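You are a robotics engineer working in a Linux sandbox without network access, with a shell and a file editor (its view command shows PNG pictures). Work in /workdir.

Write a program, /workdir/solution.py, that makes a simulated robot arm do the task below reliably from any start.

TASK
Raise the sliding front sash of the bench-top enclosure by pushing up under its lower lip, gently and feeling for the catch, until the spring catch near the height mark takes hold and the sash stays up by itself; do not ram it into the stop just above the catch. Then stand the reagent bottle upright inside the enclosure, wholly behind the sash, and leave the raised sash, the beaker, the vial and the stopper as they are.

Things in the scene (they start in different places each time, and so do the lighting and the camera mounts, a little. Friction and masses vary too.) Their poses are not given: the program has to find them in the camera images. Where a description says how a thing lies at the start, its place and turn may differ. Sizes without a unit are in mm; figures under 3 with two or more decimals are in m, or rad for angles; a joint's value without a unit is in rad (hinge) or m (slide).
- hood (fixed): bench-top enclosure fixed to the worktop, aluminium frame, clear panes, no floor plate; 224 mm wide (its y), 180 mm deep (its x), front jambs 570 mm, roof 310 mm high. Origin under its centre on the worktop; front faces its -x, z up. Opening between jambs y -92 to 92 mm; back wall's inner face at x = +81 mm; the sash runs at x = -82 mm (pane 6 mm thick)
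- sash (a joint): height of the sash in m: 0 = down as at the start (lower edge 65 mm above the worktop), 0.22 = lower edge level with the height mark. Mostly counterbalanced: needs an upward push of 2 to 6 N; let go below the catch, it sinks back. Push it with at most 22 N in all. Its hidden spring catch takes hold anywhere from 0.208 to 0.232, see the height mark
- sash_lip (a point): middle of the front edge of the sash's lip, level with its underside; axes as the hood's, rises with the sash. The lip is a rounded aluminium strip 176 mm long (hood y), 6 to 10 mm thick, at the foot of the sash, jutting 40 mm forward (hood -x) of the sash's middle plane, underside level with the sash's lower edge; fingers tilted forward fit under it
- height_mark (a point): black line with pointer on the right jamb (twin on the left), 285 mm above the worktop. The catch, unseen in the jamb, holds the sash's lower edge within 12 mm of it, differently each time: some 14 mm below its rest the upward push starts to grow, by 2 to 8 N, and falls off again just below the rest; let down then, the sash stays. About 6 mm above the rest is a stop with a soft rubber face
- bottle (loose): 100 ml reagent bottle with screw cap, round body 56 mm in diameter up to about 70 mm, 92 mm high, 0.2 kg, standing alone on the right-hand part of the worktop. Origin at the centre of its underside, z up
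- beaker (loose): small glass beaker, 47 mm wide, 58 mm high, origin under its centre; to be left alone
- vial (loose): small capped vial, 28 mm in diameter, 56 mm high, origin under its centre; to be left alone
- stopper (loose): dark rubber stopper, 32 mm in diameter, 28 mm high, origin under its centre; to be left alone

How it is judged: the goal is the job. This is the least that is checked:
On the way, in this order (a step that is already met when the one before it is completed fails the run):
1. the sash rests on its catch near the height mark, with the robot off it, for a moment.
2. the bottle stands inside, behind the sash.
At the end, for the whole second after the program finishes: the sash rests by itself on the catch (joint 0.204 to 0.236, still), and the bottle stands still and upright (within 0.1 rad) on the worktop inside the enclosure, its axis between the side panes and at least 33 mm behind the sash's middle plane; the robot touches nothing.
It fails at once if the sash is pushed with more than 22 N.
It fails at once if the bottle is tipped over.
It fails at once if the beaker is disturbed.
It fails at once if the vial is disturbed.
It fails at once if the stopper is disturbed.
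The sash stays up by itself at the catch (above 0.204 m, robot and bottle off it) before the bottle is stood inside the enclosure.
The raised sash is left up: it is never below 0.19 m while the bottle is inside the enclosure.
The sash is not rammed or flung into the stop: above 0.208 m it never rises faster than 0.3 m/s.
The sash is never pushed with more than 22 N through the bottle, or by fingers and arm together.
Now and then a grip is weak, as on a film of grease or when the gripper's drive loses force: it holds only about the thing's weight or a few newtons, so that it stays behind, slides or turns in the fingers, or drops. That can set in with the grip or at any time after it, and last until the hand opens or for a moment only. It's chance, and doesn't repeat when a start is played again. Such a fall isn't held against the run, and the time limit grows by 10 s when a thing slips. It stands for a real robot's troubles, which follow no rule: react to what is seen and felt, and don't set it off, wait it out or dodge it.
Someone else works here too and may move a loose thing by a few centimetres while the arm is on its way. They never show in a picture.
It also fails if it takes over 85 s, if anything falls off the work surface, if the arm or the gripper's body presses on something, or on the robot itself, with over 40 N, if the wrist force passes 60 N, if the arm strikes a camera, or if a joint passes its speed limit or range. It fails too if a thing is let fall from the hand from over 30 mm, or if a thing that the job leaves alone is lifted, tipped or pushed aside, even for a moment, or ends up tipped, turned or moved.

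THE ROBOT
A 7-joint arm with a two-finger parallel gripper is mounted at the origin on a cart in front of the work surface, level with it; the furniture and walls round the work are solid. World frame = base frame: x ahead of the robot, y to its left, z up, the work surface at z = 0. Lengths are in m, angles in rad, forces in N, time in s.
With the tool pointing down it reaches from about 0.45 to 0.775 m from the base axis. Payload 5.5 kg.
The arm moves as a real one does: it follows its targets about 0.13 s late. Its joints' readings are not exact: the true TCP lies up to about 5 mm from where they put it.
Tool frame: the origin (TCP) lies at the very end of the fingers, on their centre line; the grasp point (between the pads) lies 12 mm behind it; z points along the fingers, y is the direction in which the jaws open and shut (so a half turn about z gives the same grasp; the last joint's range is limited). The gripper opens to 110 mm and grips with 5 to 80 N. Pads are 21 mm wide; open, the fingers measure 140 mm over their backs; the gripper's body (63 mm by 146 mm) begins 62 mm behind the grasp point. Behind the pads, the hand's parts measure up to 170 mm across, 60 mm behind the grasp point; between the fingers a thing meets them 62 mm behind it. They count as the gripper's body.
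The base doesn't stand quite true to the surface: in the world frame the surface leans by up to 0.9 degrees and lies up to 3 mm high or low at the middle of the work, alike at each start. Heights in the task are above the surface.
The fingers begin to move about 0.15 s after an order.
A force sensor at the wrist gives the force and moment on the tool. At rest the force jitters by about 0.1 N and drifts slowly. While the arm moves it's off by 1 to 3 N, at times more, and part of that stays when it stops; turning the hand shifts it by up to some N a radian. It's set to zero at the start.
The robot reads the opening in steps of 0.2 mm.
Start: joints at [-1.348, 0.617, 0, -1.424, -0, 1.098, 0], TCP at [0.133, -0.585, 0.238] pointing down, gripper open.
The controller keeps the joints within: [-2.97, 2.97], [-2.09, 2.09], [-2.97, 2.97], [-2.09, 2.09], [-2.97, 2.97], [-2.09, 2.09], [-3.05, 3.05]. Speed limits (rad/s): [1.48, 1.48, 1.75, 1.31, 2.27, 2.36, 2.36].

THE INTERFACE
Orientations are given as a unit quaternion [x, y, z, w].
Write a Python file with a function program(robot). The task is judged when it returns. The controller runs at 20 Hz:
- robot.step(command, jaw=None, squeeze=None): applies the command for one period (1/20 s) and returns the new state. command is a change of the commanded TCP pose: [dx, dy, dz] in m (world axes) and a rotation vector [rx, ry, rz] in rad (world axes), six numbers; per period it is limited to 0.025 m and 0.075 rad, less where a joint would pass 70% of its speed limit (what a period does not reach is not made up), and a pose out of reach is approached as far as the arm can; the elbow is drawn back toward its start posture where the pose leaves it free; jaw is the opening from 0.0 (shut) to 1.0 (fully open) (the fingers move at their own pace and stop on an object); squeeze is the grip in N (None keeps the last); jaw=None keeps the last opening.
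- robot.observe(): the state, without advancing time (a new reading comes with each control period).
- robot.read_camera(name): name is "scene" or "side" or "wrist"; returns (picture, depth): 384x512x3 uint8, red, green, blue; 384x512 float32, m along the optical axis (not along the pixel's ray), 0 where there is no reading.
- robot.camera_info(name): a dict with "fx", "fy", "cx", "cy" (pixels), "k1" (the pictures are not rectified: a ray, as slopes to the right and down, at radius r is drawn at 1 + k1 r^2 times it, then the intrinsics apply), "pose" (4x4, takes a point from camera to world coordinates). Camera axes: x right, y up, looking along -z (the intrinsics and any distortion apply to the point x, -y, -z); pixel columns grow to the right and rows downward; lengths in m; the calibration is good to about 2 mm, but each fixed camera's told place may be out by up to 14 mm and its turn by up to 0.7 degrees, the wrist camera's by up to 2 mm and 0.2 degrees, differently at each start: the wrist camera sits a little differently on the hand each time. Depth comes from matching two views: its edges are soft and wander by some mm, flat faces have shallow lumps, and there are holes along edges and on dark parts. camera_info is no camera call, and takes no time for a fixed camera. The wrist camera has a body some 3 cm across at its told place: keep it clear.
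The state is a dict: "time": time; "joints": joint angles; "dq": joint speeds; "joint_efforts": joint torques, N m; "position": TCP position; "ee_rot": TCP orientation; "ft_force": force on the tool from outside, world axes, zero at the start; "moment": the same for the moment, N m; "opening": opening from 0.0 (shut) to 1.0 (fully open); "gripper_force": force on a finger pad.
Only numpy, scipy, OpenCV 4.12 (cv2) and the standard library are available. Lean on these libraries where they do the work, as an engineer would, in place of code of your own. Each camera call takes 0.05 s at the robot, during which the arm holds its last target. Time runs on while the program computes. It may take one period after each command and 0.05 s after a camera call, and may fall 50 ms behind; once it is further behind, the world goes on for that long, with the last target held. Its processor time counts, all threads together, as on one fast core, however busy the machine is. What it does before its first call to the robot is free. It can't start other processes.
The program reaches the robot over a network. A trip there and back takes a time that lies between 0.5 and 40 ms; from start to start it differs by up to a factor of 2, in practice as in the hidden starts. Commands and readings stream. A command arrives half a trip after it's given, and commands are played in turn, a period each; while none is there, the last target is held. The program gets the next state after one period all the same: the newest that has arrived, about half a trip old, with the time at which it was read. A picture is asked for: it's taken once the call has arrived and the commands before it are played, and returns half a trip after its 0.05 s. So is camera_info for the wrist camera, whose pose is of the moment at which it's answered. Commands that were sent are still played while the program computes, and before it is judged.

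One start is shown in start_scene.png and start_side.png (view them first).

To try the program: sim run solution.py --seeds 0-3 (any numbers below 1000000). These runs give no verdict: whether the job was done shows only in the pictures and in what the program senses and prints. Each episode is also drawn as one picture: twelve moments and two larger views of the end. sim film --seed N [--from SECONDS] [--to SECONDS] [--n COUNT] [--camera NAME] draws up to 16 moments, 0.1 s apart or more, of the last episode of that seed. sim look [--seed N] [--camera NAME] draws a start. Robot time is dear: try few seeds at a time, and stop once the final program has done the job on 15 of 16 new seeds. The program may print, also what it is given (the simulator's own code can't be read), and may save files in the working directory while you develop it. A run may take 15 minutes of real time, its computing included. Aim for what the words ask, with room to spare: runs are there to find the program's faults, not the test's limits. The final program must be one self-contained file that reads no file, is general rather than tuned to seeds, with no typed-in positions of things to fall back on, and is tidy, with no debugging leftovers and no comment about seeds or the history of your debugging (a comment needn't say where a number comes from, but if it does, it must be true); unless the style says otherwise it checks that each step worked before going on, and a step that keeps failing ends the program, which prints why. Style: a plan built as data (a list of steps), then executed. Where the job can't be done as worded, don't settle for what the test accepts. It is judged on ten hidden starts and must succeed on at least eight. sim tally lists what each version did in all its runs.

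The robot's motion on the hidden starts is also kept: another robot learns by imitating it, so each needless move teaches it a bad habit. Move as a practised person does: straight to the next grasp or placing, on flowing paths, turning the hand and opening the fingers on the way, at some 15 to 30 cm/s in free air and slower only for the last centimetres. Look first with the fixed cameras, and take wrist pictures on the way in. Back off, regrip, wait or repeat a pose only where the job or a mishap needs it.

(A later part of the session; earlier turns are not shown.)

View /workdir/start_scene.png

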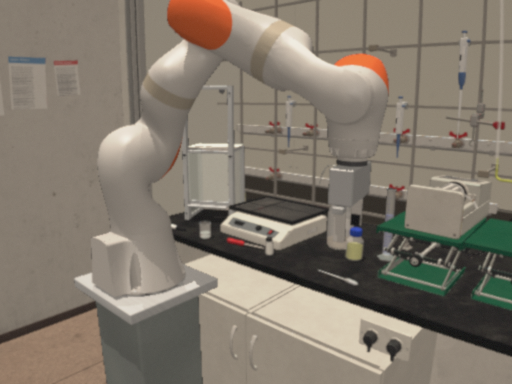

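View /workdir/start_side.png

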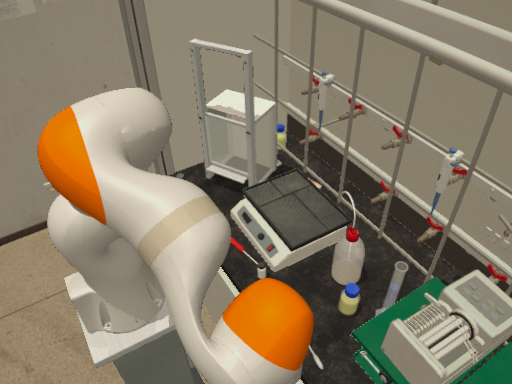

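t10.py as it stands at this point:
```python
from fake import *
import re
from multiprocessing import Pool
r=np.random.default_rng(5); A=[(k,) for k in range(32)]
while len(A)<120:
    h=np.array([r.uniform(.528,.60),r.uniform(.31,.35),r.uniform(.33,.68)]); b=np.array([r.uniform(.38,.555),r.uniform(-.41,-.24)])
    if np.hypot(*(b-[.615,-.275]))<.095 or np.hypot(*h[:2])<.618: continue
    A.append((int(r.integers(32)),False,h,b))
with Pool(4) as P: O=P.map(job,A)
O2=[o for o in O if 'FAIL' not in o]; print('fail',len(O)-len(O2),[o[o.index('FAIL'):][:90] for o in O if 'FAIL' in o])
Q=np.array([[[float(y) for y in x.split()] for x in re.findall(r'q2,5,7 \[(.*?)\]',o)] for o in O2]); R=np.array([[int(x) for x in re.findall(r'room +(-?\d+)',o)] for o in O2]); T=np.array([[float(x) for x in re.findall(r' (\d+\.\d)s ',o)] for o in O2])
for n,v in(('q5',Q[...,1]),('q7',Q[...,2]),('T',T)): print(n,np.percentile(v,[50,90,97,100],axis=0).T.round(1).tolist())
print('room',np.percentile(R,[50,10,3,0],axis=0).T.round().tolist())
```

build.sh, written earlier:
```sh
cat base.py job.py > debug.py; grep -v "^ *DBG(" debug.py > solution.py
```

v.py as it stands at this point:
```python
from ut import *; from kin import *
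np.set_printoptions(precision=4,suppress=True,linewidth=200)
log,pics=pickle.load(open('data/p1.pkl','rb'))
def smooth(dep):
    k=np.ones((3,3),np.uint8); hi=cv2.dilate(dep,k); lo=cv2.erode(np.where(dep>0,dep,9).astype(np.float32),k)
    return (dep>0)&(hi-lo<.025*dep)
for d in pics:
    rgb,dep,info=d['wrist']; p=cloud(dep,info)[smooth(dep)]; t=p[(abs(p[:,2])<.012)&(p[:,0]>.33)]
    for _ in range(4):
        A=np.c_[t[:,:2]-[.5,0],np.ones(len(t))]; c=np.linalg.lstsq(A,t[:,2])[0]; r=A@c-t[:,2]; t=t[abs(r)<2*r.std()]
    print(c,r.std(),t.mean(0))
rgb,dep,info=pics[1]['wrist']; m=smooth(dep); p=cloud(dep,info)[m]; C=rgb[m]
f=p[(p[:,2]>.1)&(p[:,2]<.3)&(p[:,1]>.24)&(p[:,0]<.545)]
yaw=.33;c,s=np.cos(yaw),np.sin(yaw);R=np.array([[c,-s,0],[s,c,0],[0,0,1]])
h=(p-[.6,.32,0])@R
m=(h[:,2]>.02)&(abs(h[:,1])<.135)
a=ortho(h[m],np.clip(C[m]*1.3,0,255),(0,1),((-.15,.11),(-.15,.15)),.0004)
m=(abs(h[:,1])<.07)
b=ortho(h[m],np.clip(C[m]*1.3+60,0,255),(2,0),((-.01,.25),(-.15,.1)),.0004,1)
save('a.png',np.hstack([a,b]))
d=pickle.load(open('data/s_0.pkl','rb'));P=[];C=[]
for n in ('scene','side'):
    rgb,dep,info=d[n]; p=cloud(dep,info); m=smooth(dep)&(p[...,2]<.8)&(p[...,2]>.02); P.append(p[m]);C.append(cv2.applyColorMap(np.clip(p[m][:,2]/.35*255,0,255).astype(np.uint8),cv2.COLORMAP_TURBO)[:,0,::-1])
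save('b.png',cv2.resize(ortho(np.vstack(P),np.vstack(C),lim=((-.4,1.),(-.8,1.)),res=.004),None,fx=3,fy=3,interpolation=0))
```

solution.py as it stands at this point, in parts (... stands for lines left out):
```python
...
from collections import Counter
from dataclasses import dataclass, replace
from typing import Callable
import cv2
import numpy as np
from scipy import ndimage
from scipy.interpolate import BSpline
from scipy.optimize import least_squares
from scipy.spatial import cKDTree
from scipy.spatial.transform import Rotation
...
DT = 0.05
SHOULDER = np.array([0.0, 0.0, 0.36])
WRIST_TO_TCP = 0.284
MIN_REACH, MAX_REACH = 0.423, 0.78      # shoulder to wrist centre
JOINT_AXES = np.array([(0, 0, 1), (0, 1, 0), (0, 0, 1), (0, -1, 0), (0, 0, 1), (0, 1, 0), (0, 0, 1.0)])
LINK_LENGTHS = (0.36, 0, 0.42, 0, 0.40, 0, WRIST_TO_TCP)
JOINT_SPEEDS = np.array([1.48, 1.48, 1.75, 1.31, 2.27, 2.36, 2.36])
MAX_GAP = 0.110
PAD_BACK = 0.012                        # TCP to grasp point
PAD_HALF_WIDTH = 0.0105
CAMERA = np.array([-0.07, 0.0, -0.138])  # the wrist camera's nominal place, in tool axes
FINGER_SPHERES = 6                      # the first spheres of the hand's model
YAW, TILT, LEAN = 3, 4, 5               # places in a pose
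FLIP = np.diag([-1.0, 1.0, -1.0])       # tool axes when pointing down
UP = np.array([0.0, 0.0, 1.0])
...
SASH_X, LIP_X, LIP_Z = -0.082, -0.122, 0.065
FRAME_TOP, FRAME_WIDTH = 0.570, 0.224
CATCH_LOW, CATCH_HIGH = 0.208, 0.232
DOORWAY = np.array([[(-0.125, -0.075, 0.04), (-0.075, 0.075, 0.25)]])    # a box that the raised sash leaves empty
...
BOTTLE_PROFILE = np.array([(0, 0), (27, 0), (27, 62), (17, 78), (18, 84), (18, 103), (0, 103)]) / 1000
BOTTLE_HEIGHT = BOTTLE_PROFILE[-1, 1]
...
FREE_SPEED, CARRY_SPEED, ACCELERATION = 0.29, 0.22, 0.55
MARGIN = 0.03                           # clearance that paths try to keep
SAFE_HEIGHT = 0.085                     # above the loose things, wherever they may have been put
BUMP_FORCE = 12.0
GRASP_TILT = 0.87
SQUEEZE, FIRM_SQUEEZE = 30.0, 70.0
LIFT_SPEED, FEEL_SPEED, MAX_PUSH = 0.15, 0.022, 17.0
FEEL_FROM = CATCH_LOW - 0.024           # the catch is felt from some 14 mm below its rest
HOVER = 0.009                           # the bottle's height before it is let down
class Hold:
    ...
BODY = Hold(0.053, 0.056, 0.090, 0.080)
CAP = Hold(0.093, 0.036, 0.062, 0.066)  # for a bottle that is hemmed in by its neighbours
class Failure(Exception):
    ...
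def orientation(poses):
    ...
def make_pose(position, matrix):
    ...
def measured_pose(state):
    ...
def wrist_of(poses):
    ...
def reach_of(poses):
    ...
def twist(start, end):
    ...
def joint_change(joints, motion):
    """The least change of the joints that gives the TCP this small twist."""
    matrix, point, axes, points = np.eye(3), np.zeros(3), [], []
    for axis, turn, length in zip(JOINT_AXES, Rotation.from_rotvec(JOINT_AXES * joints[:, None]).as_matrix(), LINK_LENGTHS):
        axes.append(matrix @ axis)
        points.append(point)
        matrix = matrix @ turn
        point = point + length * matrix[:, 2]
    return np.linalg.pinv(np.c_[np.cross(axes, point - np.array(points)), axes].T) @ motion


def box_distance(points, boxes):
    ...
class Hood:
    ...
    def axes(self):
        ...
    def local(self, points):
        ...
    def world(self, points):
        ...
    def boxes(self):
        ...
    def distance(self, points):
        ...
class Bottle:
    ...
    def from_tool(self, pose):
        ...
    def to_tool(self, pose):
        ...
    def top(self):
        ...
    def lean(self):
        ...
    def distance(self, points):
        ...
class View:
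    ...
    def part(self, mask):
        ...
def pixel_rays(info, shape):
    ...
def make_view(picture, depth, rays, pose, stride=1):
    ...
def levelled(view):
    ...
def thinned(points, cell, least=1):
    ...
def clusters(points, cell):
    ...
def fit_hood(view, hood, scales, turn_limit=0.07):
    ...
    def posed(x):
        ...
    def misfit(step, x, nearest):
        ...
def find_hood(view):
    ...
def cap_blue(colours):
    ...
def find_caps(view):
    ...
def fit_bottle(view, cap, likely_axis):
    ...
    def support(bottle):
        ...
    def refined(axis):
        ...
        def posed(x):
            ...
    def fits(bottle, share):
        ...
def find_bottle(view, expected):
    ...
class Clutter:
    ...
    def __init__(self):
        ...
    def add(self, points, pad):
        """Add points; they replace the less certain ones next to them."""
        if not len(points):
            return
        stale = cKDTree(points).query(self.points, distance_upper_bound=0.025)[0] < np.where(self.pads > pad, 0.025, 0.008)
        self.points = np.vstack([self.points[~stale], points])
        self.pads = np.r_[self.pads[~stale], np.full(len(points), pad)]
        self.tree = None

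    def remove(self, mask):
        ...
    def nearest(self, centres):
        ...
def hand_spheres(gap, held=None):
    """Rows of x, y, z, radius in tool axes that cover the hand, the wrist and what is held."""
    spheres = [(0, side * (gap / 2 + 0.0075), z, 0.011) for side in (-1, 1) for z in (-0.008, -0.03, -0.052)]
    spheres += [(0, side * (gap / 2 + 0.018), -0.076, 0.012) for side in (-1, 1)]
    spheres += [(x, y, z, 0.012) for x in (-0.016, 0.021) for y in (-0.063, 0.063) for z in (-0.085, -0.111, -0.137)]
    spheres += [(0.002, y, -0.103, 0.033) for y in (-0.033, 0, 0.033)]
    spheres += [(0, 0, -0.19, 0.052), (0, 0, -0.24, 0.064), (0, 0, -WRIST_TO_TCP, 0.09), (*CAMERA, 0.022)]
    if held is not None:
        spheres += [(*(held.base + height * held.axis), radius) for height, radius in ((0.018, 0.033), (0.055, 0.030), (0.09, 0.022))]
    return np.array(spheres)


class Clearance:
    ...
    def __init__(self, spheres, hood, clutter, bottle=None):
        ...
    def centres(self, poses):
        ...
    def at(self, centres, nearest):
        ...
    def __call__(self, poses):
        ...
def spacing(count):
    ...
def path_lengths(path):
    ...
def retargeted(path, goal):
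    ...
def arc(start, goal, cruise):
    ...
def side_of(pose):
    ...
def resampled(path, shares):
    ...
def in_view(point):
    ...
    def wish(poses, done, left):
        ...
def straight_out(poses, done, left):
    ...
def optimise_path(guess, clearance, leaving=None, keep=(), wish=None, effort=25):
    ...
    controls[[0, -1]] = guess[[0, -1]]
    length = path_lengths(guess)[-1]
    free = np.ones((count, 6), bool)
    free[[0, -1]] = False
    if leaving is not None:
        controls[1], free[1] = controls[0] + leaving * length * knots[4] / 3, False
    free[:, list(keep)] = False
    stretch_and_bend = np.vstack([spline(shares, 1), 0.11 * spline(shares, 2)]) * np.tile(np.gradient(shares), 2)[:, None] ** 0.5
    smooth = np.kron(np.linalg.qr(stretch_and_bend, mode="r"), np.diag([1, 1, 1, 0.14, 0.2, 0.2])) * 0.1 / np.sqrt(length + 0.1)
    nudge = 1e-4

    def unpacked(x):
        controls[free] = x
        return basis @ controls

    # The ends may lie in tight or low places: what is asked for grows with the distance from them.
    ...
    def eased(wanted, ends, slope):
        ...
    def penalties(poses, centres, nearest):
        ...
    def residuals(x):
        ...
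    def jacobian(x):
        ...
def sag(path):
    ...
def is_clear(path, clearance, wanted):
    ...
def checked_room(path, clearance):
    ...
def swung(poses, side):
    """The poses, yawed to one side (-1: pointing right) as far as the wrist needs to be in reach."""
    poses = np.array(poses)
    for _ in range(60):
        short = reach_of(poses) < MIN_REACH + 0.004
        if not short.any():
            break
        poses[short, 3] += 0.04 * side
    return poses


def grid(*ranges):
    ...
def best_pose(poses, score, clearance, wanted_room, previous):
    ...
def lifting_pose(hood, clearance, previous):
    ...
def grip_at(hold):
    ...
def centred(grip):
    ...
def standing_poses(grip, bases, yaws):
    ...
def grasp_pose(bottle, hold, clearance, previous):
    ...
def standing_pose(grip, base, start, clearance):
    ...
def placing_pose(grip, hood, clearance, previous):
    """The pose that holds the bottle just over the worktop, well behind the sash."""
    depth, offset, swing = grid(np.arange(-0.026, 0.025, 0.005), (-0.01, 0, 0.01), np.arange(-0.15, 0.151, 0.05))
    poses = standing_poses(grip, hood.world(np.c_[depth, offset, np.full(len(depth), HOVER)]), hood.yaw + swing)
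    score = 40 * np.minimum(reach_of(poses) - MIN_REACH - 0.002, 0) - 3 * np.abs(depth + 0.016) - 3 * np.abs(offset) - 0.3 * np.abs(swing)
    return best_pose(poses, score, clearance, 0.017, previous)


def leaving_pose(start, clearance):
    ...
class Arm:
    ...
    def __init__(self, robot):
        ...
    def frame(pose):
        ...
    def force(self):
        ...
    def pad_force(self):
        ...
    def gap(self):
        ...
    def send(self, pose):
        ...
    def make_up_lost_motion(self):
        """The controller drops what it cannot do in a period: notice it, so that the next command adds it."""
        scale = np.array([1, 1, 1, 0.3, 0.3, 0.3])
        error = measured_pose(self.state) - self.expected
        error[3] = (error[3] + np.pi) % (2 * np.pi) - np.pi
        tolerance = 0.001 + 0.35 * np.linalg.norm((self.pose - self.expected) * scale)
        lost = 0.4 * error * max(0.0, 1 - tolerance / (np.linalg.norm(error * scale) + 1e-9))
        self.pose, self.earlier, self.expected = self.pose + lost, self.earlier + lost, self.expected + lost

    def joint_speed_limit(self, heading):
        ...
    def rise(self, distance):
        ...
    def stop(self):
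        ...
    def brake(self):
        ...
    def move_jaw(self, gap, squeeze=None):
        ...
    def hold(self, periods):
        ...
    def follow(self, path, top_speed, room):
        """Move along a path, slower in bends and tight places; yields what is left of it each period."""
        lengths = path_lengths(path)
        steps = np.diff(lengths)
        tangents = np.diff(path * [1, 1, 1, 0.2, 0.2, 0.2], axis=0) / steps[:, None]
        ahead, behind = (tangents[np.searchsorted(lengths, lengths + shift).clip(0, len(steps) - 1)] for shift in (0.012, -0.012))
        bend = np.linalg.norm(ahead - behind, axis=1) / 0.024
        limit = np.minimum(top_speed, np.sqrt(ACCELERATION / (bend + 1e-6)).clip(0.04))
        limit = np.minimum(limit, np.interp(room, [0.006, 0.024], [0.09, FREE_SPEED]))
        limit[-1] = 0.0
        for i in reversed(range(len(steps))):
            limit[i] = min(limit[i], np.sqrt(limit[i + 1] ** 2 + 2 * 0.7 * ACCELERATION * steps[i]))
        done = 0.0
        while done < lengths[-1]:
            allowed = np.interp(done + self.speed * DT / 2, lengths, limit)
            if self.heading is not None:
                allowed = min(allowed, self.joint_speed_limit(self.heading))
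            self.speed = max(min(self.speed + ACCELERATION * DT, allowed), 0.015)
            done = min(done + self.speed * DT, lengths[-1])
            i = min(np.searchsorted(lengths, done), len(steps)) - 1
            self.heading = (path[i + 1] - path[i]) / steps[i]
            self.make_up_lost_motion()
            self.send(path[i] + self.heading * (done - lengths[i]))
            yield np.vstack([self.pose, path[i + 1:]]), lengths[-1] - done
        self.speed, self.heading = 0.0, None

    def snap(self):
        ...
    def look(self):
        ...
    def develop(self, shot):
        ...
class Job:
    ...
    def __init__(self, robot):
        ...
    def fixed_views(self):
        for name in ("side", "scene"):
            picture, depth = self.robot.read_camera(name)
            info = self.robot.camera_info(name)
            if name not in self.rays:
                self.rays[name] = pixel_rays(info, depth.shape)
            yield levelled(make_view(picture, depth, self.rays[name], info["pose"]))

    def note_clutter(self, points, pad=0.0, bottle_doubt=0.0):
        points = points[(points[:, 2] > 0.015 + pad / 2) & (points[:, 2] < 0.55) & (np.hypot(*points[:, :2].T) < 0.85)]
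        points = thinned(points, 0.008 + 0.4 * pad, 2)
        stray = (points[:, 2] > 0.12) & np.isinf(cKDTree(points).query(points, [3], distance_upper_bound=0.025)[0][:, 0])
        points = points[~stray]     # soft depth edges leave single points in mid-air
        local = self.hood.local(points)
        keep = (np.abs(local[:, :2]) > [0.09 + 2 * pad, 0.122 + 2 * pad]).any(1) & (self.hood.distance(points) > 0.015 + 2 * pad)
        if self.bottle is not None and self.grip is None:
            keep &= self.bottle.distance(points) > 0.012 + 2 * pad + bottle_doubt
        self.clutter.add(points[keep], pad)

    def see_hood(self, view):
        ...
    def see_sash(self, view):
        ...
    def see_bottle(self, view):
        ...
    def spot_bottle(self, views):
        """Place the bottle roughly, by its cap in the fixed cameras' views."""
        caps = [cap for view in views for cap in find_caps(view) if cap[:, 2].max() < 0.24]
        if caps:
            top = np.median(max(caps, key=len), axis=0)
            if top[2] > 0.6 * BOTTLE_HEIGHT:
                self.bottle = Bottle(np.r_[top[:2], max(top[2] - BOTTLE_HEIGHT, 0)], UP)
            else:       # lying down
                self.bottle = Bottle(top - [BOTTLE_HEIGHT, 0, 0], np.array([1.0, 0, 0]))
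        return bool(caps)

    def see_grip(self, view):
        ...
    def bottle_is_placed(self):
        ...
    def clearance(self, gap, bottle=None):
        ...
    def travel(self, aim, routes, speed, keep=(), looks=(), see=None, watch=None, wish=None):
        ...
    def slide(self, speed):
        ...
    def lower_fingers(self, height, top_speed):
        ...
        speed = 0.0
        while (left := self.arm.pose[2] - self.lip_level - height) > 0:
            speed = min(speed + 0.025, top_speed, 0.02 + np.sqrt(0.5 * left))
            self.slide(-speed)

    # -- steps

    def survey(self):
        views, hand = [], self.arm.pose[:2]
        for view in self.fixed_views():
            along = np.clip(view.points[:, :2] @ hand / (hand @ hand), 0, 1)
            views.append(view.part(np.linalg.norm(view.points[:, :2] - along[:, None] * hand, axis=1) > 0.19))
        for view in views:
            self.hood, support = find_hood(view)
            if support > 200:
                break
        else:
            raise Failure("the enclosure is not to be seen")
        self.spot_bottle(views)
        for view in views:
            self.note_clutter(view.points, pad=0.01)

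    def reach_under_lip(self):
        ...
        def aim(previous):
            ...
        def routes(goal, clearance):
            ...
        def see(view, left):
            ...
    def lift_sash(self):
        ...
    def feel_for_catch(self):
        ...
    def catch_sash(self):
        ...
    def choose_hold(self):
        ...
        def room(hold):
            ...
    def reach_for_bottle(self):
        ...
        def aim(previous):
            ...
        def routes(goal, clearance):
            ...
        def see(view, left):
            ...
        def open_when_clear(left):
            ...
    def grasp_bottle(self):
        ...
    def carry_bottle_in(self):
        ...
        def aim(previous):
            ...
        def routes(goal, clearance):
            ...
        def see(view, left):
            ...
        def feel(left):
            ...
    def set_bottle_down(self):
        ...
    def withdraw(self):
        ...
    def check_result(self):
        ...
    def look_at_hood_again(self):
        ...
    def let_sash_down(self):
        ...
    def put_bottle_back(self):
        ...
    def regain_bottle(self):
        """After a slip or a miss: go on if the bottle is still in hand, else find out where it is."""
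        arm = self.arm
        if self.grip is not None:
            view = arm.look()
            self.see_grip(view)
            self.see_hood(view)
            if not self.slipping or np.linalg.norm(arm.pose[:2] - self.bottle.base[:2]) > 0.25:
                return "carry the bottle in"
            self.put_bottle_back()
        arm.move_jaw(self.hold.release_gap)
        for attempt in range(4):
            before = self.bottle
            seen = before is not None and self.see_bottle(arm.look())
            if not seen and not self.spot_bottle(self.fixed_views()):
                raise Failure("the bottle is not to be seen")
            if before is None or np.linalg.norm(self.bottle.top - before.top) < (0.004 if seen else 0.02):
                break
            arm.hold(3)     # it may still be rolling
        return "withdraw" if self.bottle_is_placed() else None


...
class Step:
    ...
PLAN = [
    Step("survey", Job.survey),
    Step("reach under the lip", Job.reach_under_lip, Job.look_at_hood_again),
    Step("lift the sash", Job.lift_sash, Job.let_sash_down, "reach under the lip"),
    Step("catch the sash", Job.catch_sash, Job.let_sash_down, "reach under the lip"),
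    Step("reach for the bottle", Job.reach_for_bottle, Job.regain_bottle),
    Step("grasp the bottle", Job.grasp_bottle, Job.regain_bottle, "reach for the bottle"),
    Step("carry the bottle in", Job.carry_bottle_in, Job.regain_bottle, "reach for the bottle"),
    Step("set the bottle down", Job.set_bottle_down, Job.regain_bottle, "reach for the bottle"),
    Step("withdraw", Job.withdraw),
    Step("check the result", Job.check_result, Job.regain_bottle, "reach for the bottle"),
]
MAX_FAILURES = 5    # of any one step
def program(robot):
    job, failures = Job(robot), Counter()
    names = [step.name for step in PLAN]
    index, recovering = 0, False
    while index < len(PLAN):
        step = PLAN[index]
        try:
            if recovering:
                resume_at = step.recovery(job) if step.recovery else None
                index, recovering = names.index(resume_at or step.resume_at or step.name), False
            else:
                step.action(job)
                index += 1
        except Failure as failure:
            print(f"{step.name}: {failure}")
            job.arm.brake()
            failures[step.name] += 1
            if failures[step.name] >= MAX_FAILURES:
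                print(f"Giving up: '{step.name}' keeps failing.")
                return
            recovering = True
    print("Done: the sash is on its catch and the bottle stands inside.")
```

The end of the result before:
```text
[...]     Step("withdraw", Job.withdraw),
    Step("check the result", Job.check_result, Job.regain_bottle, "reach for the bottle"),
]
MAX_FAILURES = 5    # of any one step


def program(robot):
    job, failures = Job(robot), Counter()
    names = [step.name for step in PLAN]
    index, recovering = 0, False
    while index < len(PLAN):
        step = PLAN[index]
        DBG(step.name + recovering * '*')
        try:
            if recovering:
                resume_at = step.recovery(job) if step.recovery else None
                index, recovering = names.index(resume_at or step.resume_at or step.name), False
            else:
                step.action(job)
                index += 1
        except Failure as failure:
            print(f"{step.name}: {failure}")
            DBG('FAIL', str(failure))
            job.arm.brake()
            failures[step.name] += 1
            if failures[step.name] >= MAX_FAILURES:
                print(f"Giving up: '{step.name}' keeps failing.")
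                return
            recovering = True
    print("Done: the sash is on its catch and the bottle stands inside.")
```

```bash
cd /workdir && python3 - <<'E'
def sub(s,a,b,n=1):
    assert s.count(a)==n,(s.count(a),a); return s.replace(a,b)
s=open('base.py').read()
s=sub(s,"""    for axis, turn, length in zip(JOINT_AXES, Rotation.from_rotvec(JOINT_AXES * joints[:, None]).as_matrix(), LINK_LENGTHS):
""","""    turns = Rotation.from_rotvec(JOINT_AXES * joints[:, None]).as_matrix()
    for axis, turn, length in zip(JOINT_AXES, turns, LINK_LENGTHS):
""")
s=sub(s,"""        stale = cKDTree(points).query(self.points, distance_upper_bound=0.025)[0] < np.where(self.pads > pad, 0.025, 0.008)
""","""        apart = cKDTree(points).query(self.points, distance_upper_bound=0.025)[0]
        stale = apart < np.where(self.pads > pad, 0.025, 0.008)
""")
s=sub(s,"""        spheres += [(*(held.base + height * held.axis), radius) for height, radius in ((0.018, 0.033), (0.055, 0.030), (0.09, 0.022))]
""","""        spheres += [(*(held.base + height * held.axis), radius)
                    for height, radius in ((0.018, 0.033), (0.055, 0.030), (0.09, 0.022))]
""")
s=sub(s,"""    stretch_and_bend = np.vstack([spline(shares, 1), 0.11 * spline(shares, 2)]) * np.tile(np.gradient(shares), 2)[:, None] ** 0.5
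    smooth = np.kron(np.linalg.qr(stretch_and_bend, mode="r"), np.diag([1, 1, 1, 0.14, 0.2, 0.2])) * 0.1 / np.sqrt(length + 0.1)
""","""    weights = np.sqrt(np.tile(np.gradient(shares), 2))[:, None] * 0.1 / np.sqrt(length + 0.1)
    stretch_and_bend = weights * np.vstack([spline(shares, 1), 0.11 * spline(shares, 2)])
    smooth = np.kron(np.linalg.qr(stretch_and_bend, mode="r"), np.diag([1, 1, 1, 0.14, 0.2, 0.2]))
""")
s=sub(s,"""    score = 40 * np.minimum(reach_of(poses) - MIN_REACH - 0.002, 0) - 3 * np.abs(depth + 0.016) - 3 * np.abs(offset) - 0.3 * np.abs(swing)
""","""    score = (40 * np.minimum(reach_of(poses) - MIN_REACH - 0.002, 0)
             - 3 * np.abs(depth + 0.016) - 3 * np.abs(offset) - 0.3 * np.abs(swing))
""")
s=sub(s,"""        ahead, behind = (tangents[np.searchsorted(lengths, lengths + shift).clip(0, len(steps) - 1)] for shift in (0.012, -0.012))
""","""        ahead, behind = (tangents[np.searchsorted(lengths, lengths + shift).clip(0, len(steps) - 1)]
                         for shift in (0.012, -0.012))
""")
s=sub(s,"poses[short, 3] +=","poses[short, YAW] +=")
s=sub(s,"error[3] = (error[3] + np.pi)","error[YAW] = (error[YAW] + np.pi)")
open('base.py','w').write(s)
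s=open('job.py').read()
s=sub(s,"""        stray = (points[:, 2] > 0.12) & np.isinf(cKDTree(points).query(points, [3], distance_upper_bound=0.025)[0][:, 0])
        points = points[~stray]     # soft depth edges leave single points in mid-air
        local = self.hood.local(points)
        keep = (np.abs(local[:, :2]) > [0.09 + 2 * pad, 0.122 + 2 * pad]).any(1) & (self.hood.distance(points) > 0.015 + 2 * pad)
""","""        alone = np.isinf(cKDTree(points).query(points, [3], distance_upper_bound=0.025)[0][:, 0])
        points = points[~alone | (points[:, 2] < 0.12)]     # soft depth edges leave single points in mid-air
        outside = (np.abs(self.hood.local(points)[:, :2]) > [0.09 + 2 * pad, 0.122 + 2 * pad]).any(1)
        keep = outside & (self.hood.distance(points) > 0.015 + 2 * pad)
""")
s=sub(s,"""bottle_doubt=0.0):
        points =""",'''bottle_doubt=0.0):
        """Remember as obstacles the points that are not on the worktop, the enclosure or the bottle."""
        points =''')
s=sub(s,"else:       # lying down\n","else:       # it is lying down, in an unknown direction\n")
s=sub(s,"for attempt in range(4)","for _ in range(4)")
s=sub(s,"""print(f"Giving up: '{step.name}' keeps failing.")""","""print(f"Giving up: '{step.name}' keeps failing: {failure}.")""")
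s=sub(s,'''    def survey(self):
''','''    def survey(self):
        """Find the enclosure, the bottle and the obstacles with the fixed cameras, leaving out the arm itself."""
''')
open('job.py','w').write(s)
E
sh build.sh; python3 -m pyflakes solution.py; grep -n "DBG\|seed" solution.py; awk 'length>120' solution.py; OMP_NUM_THREADS=1 python3 t10.py; sim run solution.py --seeds 100-103
```

```text
fail 0 []
q5 [[0.3, 0.6, 0.8, 1.7], [0.4, 0.7, 1.0, 1.1], [0.5, 0.7, 1.5, 2.0], [0.6, 0.8, 0.9, 1.0]]
q7 [[1.3, 1.7, 2.0, 2.4], [1.7, 2.0, 2.4, 2.7], [1.8, 2.1, 2.4, 2.7], [1.0, 1.2, 1.3, 1.3]]
T [[5.5, 5.7, 5.8, 5.9], [3.6, 4.7, 4.9, 5.1], [5.1, 6.2, 7.2, 8.5], [0.9, 0.9, 0.9, 0.9]]
room [[20.0, 16.0, 12.0, 8.0], [19.0, 14.0, 11.0, 6.0], [14.0, 10.0, 7.0, -17.0], [17.0, 14.0, 9.0, 7.0]]
seed 100: ran (24.9 s, 0.45 s of it while the program computed)
  peaks (forces smoothed over 0.04 s; joint_speed as a share of its limit): {'wrist_N': 16.54, 'joint_speed': 0.58}
  printed:
    Done: the sash is on its catch and the bottle stands inside.
seed 101: ran (22.72 s, 0.63 s of it while the program computed)
  peaks (forces smoothed over 0.04 s; joint_speed as a share of its limit): {'wrist_N': 13.55, 'joint_speed': 0.56}
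  printed:
    Done: the sash is on its catch and the bottle stands inside.
seed 102: ran (26.37 s, 0.72 s of it while the program computed)
  peaks (forces smoothed over 0.04 s; joint_speed as a share of its limit): {'wrist_N': 18.54, 'joint_speed': 0.58}; upsets: ['bottle was moved 26 mm at 2.4 s']
  printed:
    Done: the sash is on its catch and the bottle stands inside.
seed 103: ran (24.39 s, 0.6 s of it while the program computed)
  peaks (forces smoothed over 0.04 s; joint_speed as a share of its limit): {'wrist_N': 18.65, 'joint_speed': 0.58}; upsets: ['bottle was moved 18 mm at 2.1 s']
  printed:
    Done: the sash is on its catch and the bottle stands inside.
seed 100 drawn, picture: /workdir/pics/film_81_100.png
seed 101 drawn, picture: /workdir/pics/film_81_101.png
seed 102 drawn, picture: /workdir/pics/film_81_102.png
seed 103 drawn, picture: /workdir/pics/film_81_103.png
4 run
```

View /workdir/pics/film_81_102.png

```bash
cd /workdir && sim run solution.py --seeds 104-109
```

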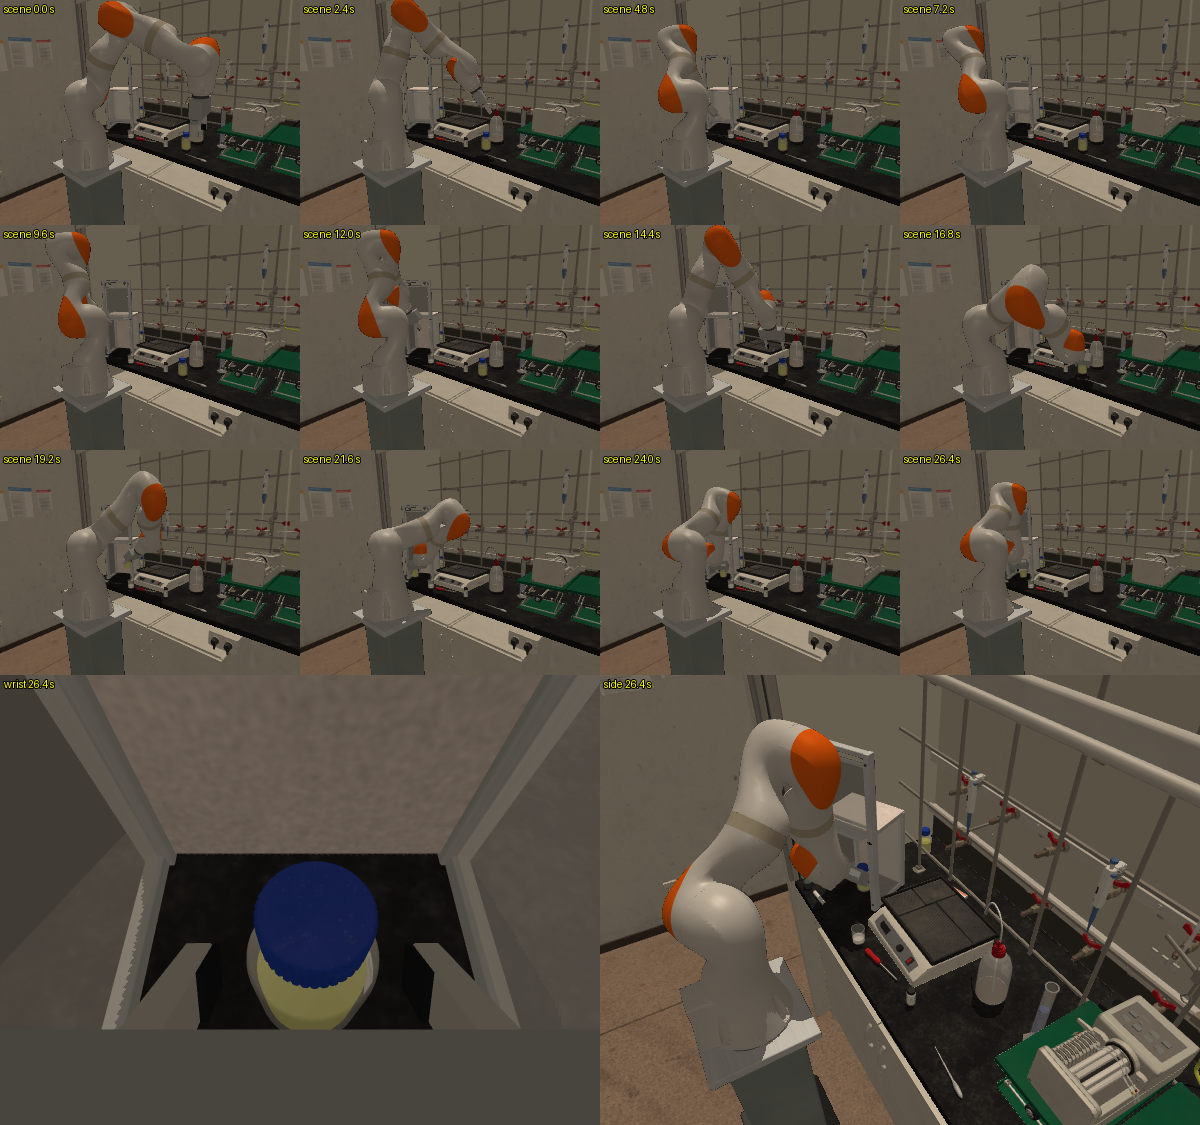

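```text
seed 104: ran (22.77 s, 0.79 s of it while the program computed)
  peaks (forces smoothed over 0.04 s; joint_speed as a share of its limit): {'wrist_N': 13.02, 'joint_speed': 0.56}
  printed:
    Done: the sash is on its catch and the bottle stands inside.
seed 105: ran (22.12 s, 0.47 s of it while the program computed)
  peaks (forces smoothed over 0.04 s; joint_speed as a share of its limit): {'wrist_N': 12.84, 'joint_speed': 0.58}; upsets: ['bottle was moved 29 mm at 12.6 s']
  printed:
    Done: the sash is on its catch and the bottle stands inside.
seed 106: ran (23.08 s, 0.62 s of it while the program computed)
  peaks (forces smoothed over 0.04 s; joint_speed as a share of its limit): {'wrist_N': 17.4, 'joint_speed': 0.6}
  printed:
    Done: the sash is on its catch and the bottle stands inside.
seed 107: ran (22.76 s, 0.55 s of it while the program computed)
  peaks (forces smoothed over 0.04 s; joint_speed as a share of its limit): {'wrist_N': 18.3, 'joint_speed': 0.52}
  printed:
    Done: the sash is on its catch and the bottle stands inside.
seed 108: ran (21.83 s, 0.54 s of it while the program computed)
  peaks (forces smoothed over 0.04 s; joint_speed as a share of its limit): {'wrist_N': 12.75, 'joint_speed': 0.56}; upsets: ['bottle was moved 27 mm at 1.8 s']
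  printed:
    Done: the sash is on its catch and the bottle stands inside.
seed 109: ran (22.1 s, 0.35 s of it while the program computed)
  peaks (forces smoothed over 0.04 s; joint_speed as a share of its limit): {'wrist_N': 13.45, 'joint_speed': 0.58}
  printed:
    Done: the sash is on its catch and the bottle stands inside.
seed 104 drawn, picture: /workdir/pics/film_87_104.png
seed 105 drawn, picture: /workdir/pics/film_87_105.png
seed 106 drawn, picture: /workdir/pics/film_87_106.png
seed 107 drawn, picture: /workdir/pics/film_87_107.png
seed 108 drawn, picture: /workdir/pics/film_87_108.png
seed 109 drawn, picture: /workdir/pics/film_87_109.png
6 run
```

```bash
cd /workdir && sim run solution.py --seeds 110-115; sim tally | tail -6; python3 - <<'E'
import cv2,glob,numpy as np
ims=[]
for s in range(100,116):
    f=sorted(glob.glob(f'pics/film_*_{s}.png'))[-1]; im=cv2.imread(f)[675:]; im=np.hstack([cv2.resize(im[:,:600],(240,180)),cv2.resize(im[20:330,720:1030],(240,180))]); cv2.putText(im,str(s),(200,15),0,.5,(0,255,255)); ims.append(im)
cv2.imwrite('ends.png',np.vstack([np.hstack(ims[i:i+4]) for i in range(0,16,4)]))
E
```

View /workdir/ends.png

```text
seed 110: ran (22.12 s, 0.58 s of it while the program computed)
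  peaks (forces smoothed over 0.04 s; joint_speed as a share of its limit): {'wrist_N': 12.69, 'joint_speed': 0.59}
  printed:
    Done: the sash is on its catch and the bottle stands inside.
seed 111: ran (23.67 s, 0.66 s of it while the program computed)
  peaks (forces smoothed over 0.04 s; joint_speed as a share of its limit): {'wrist_N': 13.28, 'joint_speed': 0.64}
  printed:
    Done: the sash is on its catch and the bottle stands inside.
seed 112: ran (24.92 s, 0.68 s of it while the program computed)
  peaks (forces smoothed over 0.04 s; joint_speed as a share of its limit): {'wrist_N': 14.22, 'joint_speed': 0.6}
  printed:
    Done: the sash is on its catch and the bottle stands inside.
seed 113: ran (24.65 s, 0.65 s of it while the program computed)
  peaks (forces smoothed over 0.04 s; joint_speed as a share of its limit): {'wrist_N': 12.31, 'joint_speed': 0.58}
  printed:
    Done: the sash is on its catch and the bottle stands inside.
seed 114: ran (23.69 s, 0.57 s of it while the program computed)
  peaks (forces smoothed over 0.04 s; joint_speed as a share of its limit): {'wrist_N': 14.47, 'joint_speed': 0.53}
  printed:
    Done: the sash is on its catch and the bottle stands inside.
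seed 115: ran (22.09 s, 0.34 s of it while the program computed)
  peaks (forces smoothed over 0.04 s; joint_speed as a share of its limit): {'wrist_N': 13.5, 'joint_speed': 0.56}
  printed:
    Done: the sash is on its catch and the bottle stands inside.
seed 110 drawn, picture: /workdir/pics/film_93_110.png
seed 111 drawn, picture: /workdir/pics/film_93_111.png
seed 112 drawn, picture: /workdir/pics/film_93_112.png
seed 113 drawn, picture: /workdir/pics/film_93_113.png
seed 114 drawn, picture: /workdir/pics/film_93_114.png
seed 115 drawn, picture: /workdir/pics/film_93_115.png
6 run
version 6, devA.py: 3 runs, on seeds 28,30; peak wrist force 17 N, highest fall 82 mm, largest shift of a thing to be left alone 0 mm
version 7, devB.py: 1 runs, on seeds 29; peak wrist force 14 N, highest fall 696 mm, largest shift of a thing to be left alone 92 mm
version 8, devB.py: 1 runs, on seeds 29; peak wrist force 14 N, highest fall 0 mm, largest shift of a thing to be left alone 0 mm
version 9, devB.py: 1 runs, on seeds 29; peak wrist force 19 N, highest fall 0 mm, largest shift of a thing to be left alone 0 mm
version 10, devA.py: 1 runs, on seeds 30; peak wrist force 16 N, highest fall 0 mm, largest shift of a thing to be left alone 0 mm
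version 11, solution.py as it stands: 16 runs, on seeds 100-115; peak wrist force 19 N, highest fall 0 mm, largest shift of a thing to be left alone 0 mm
```

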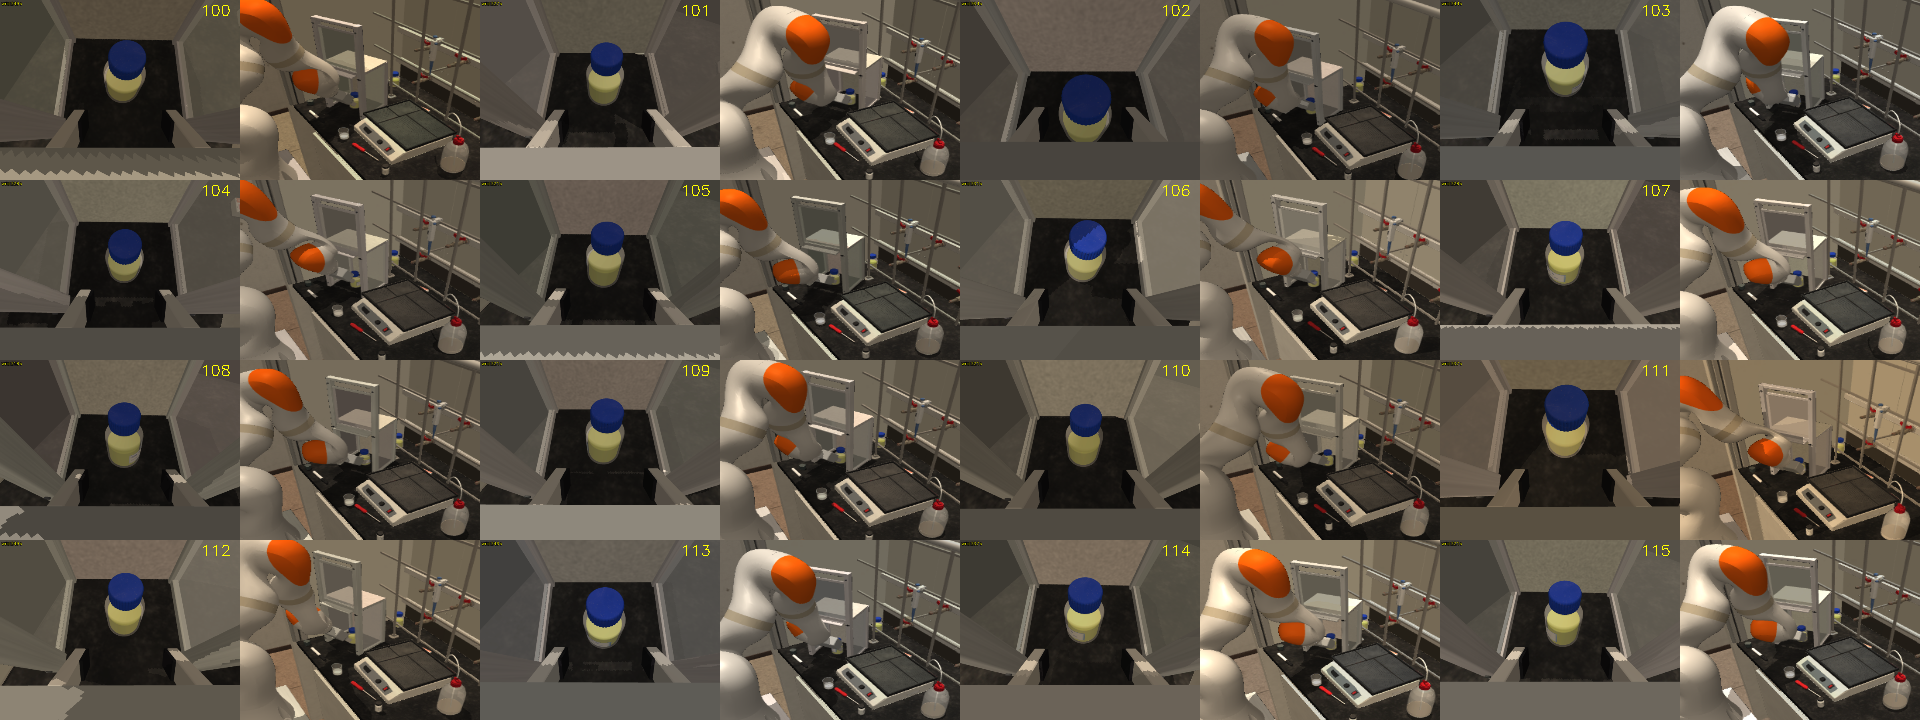

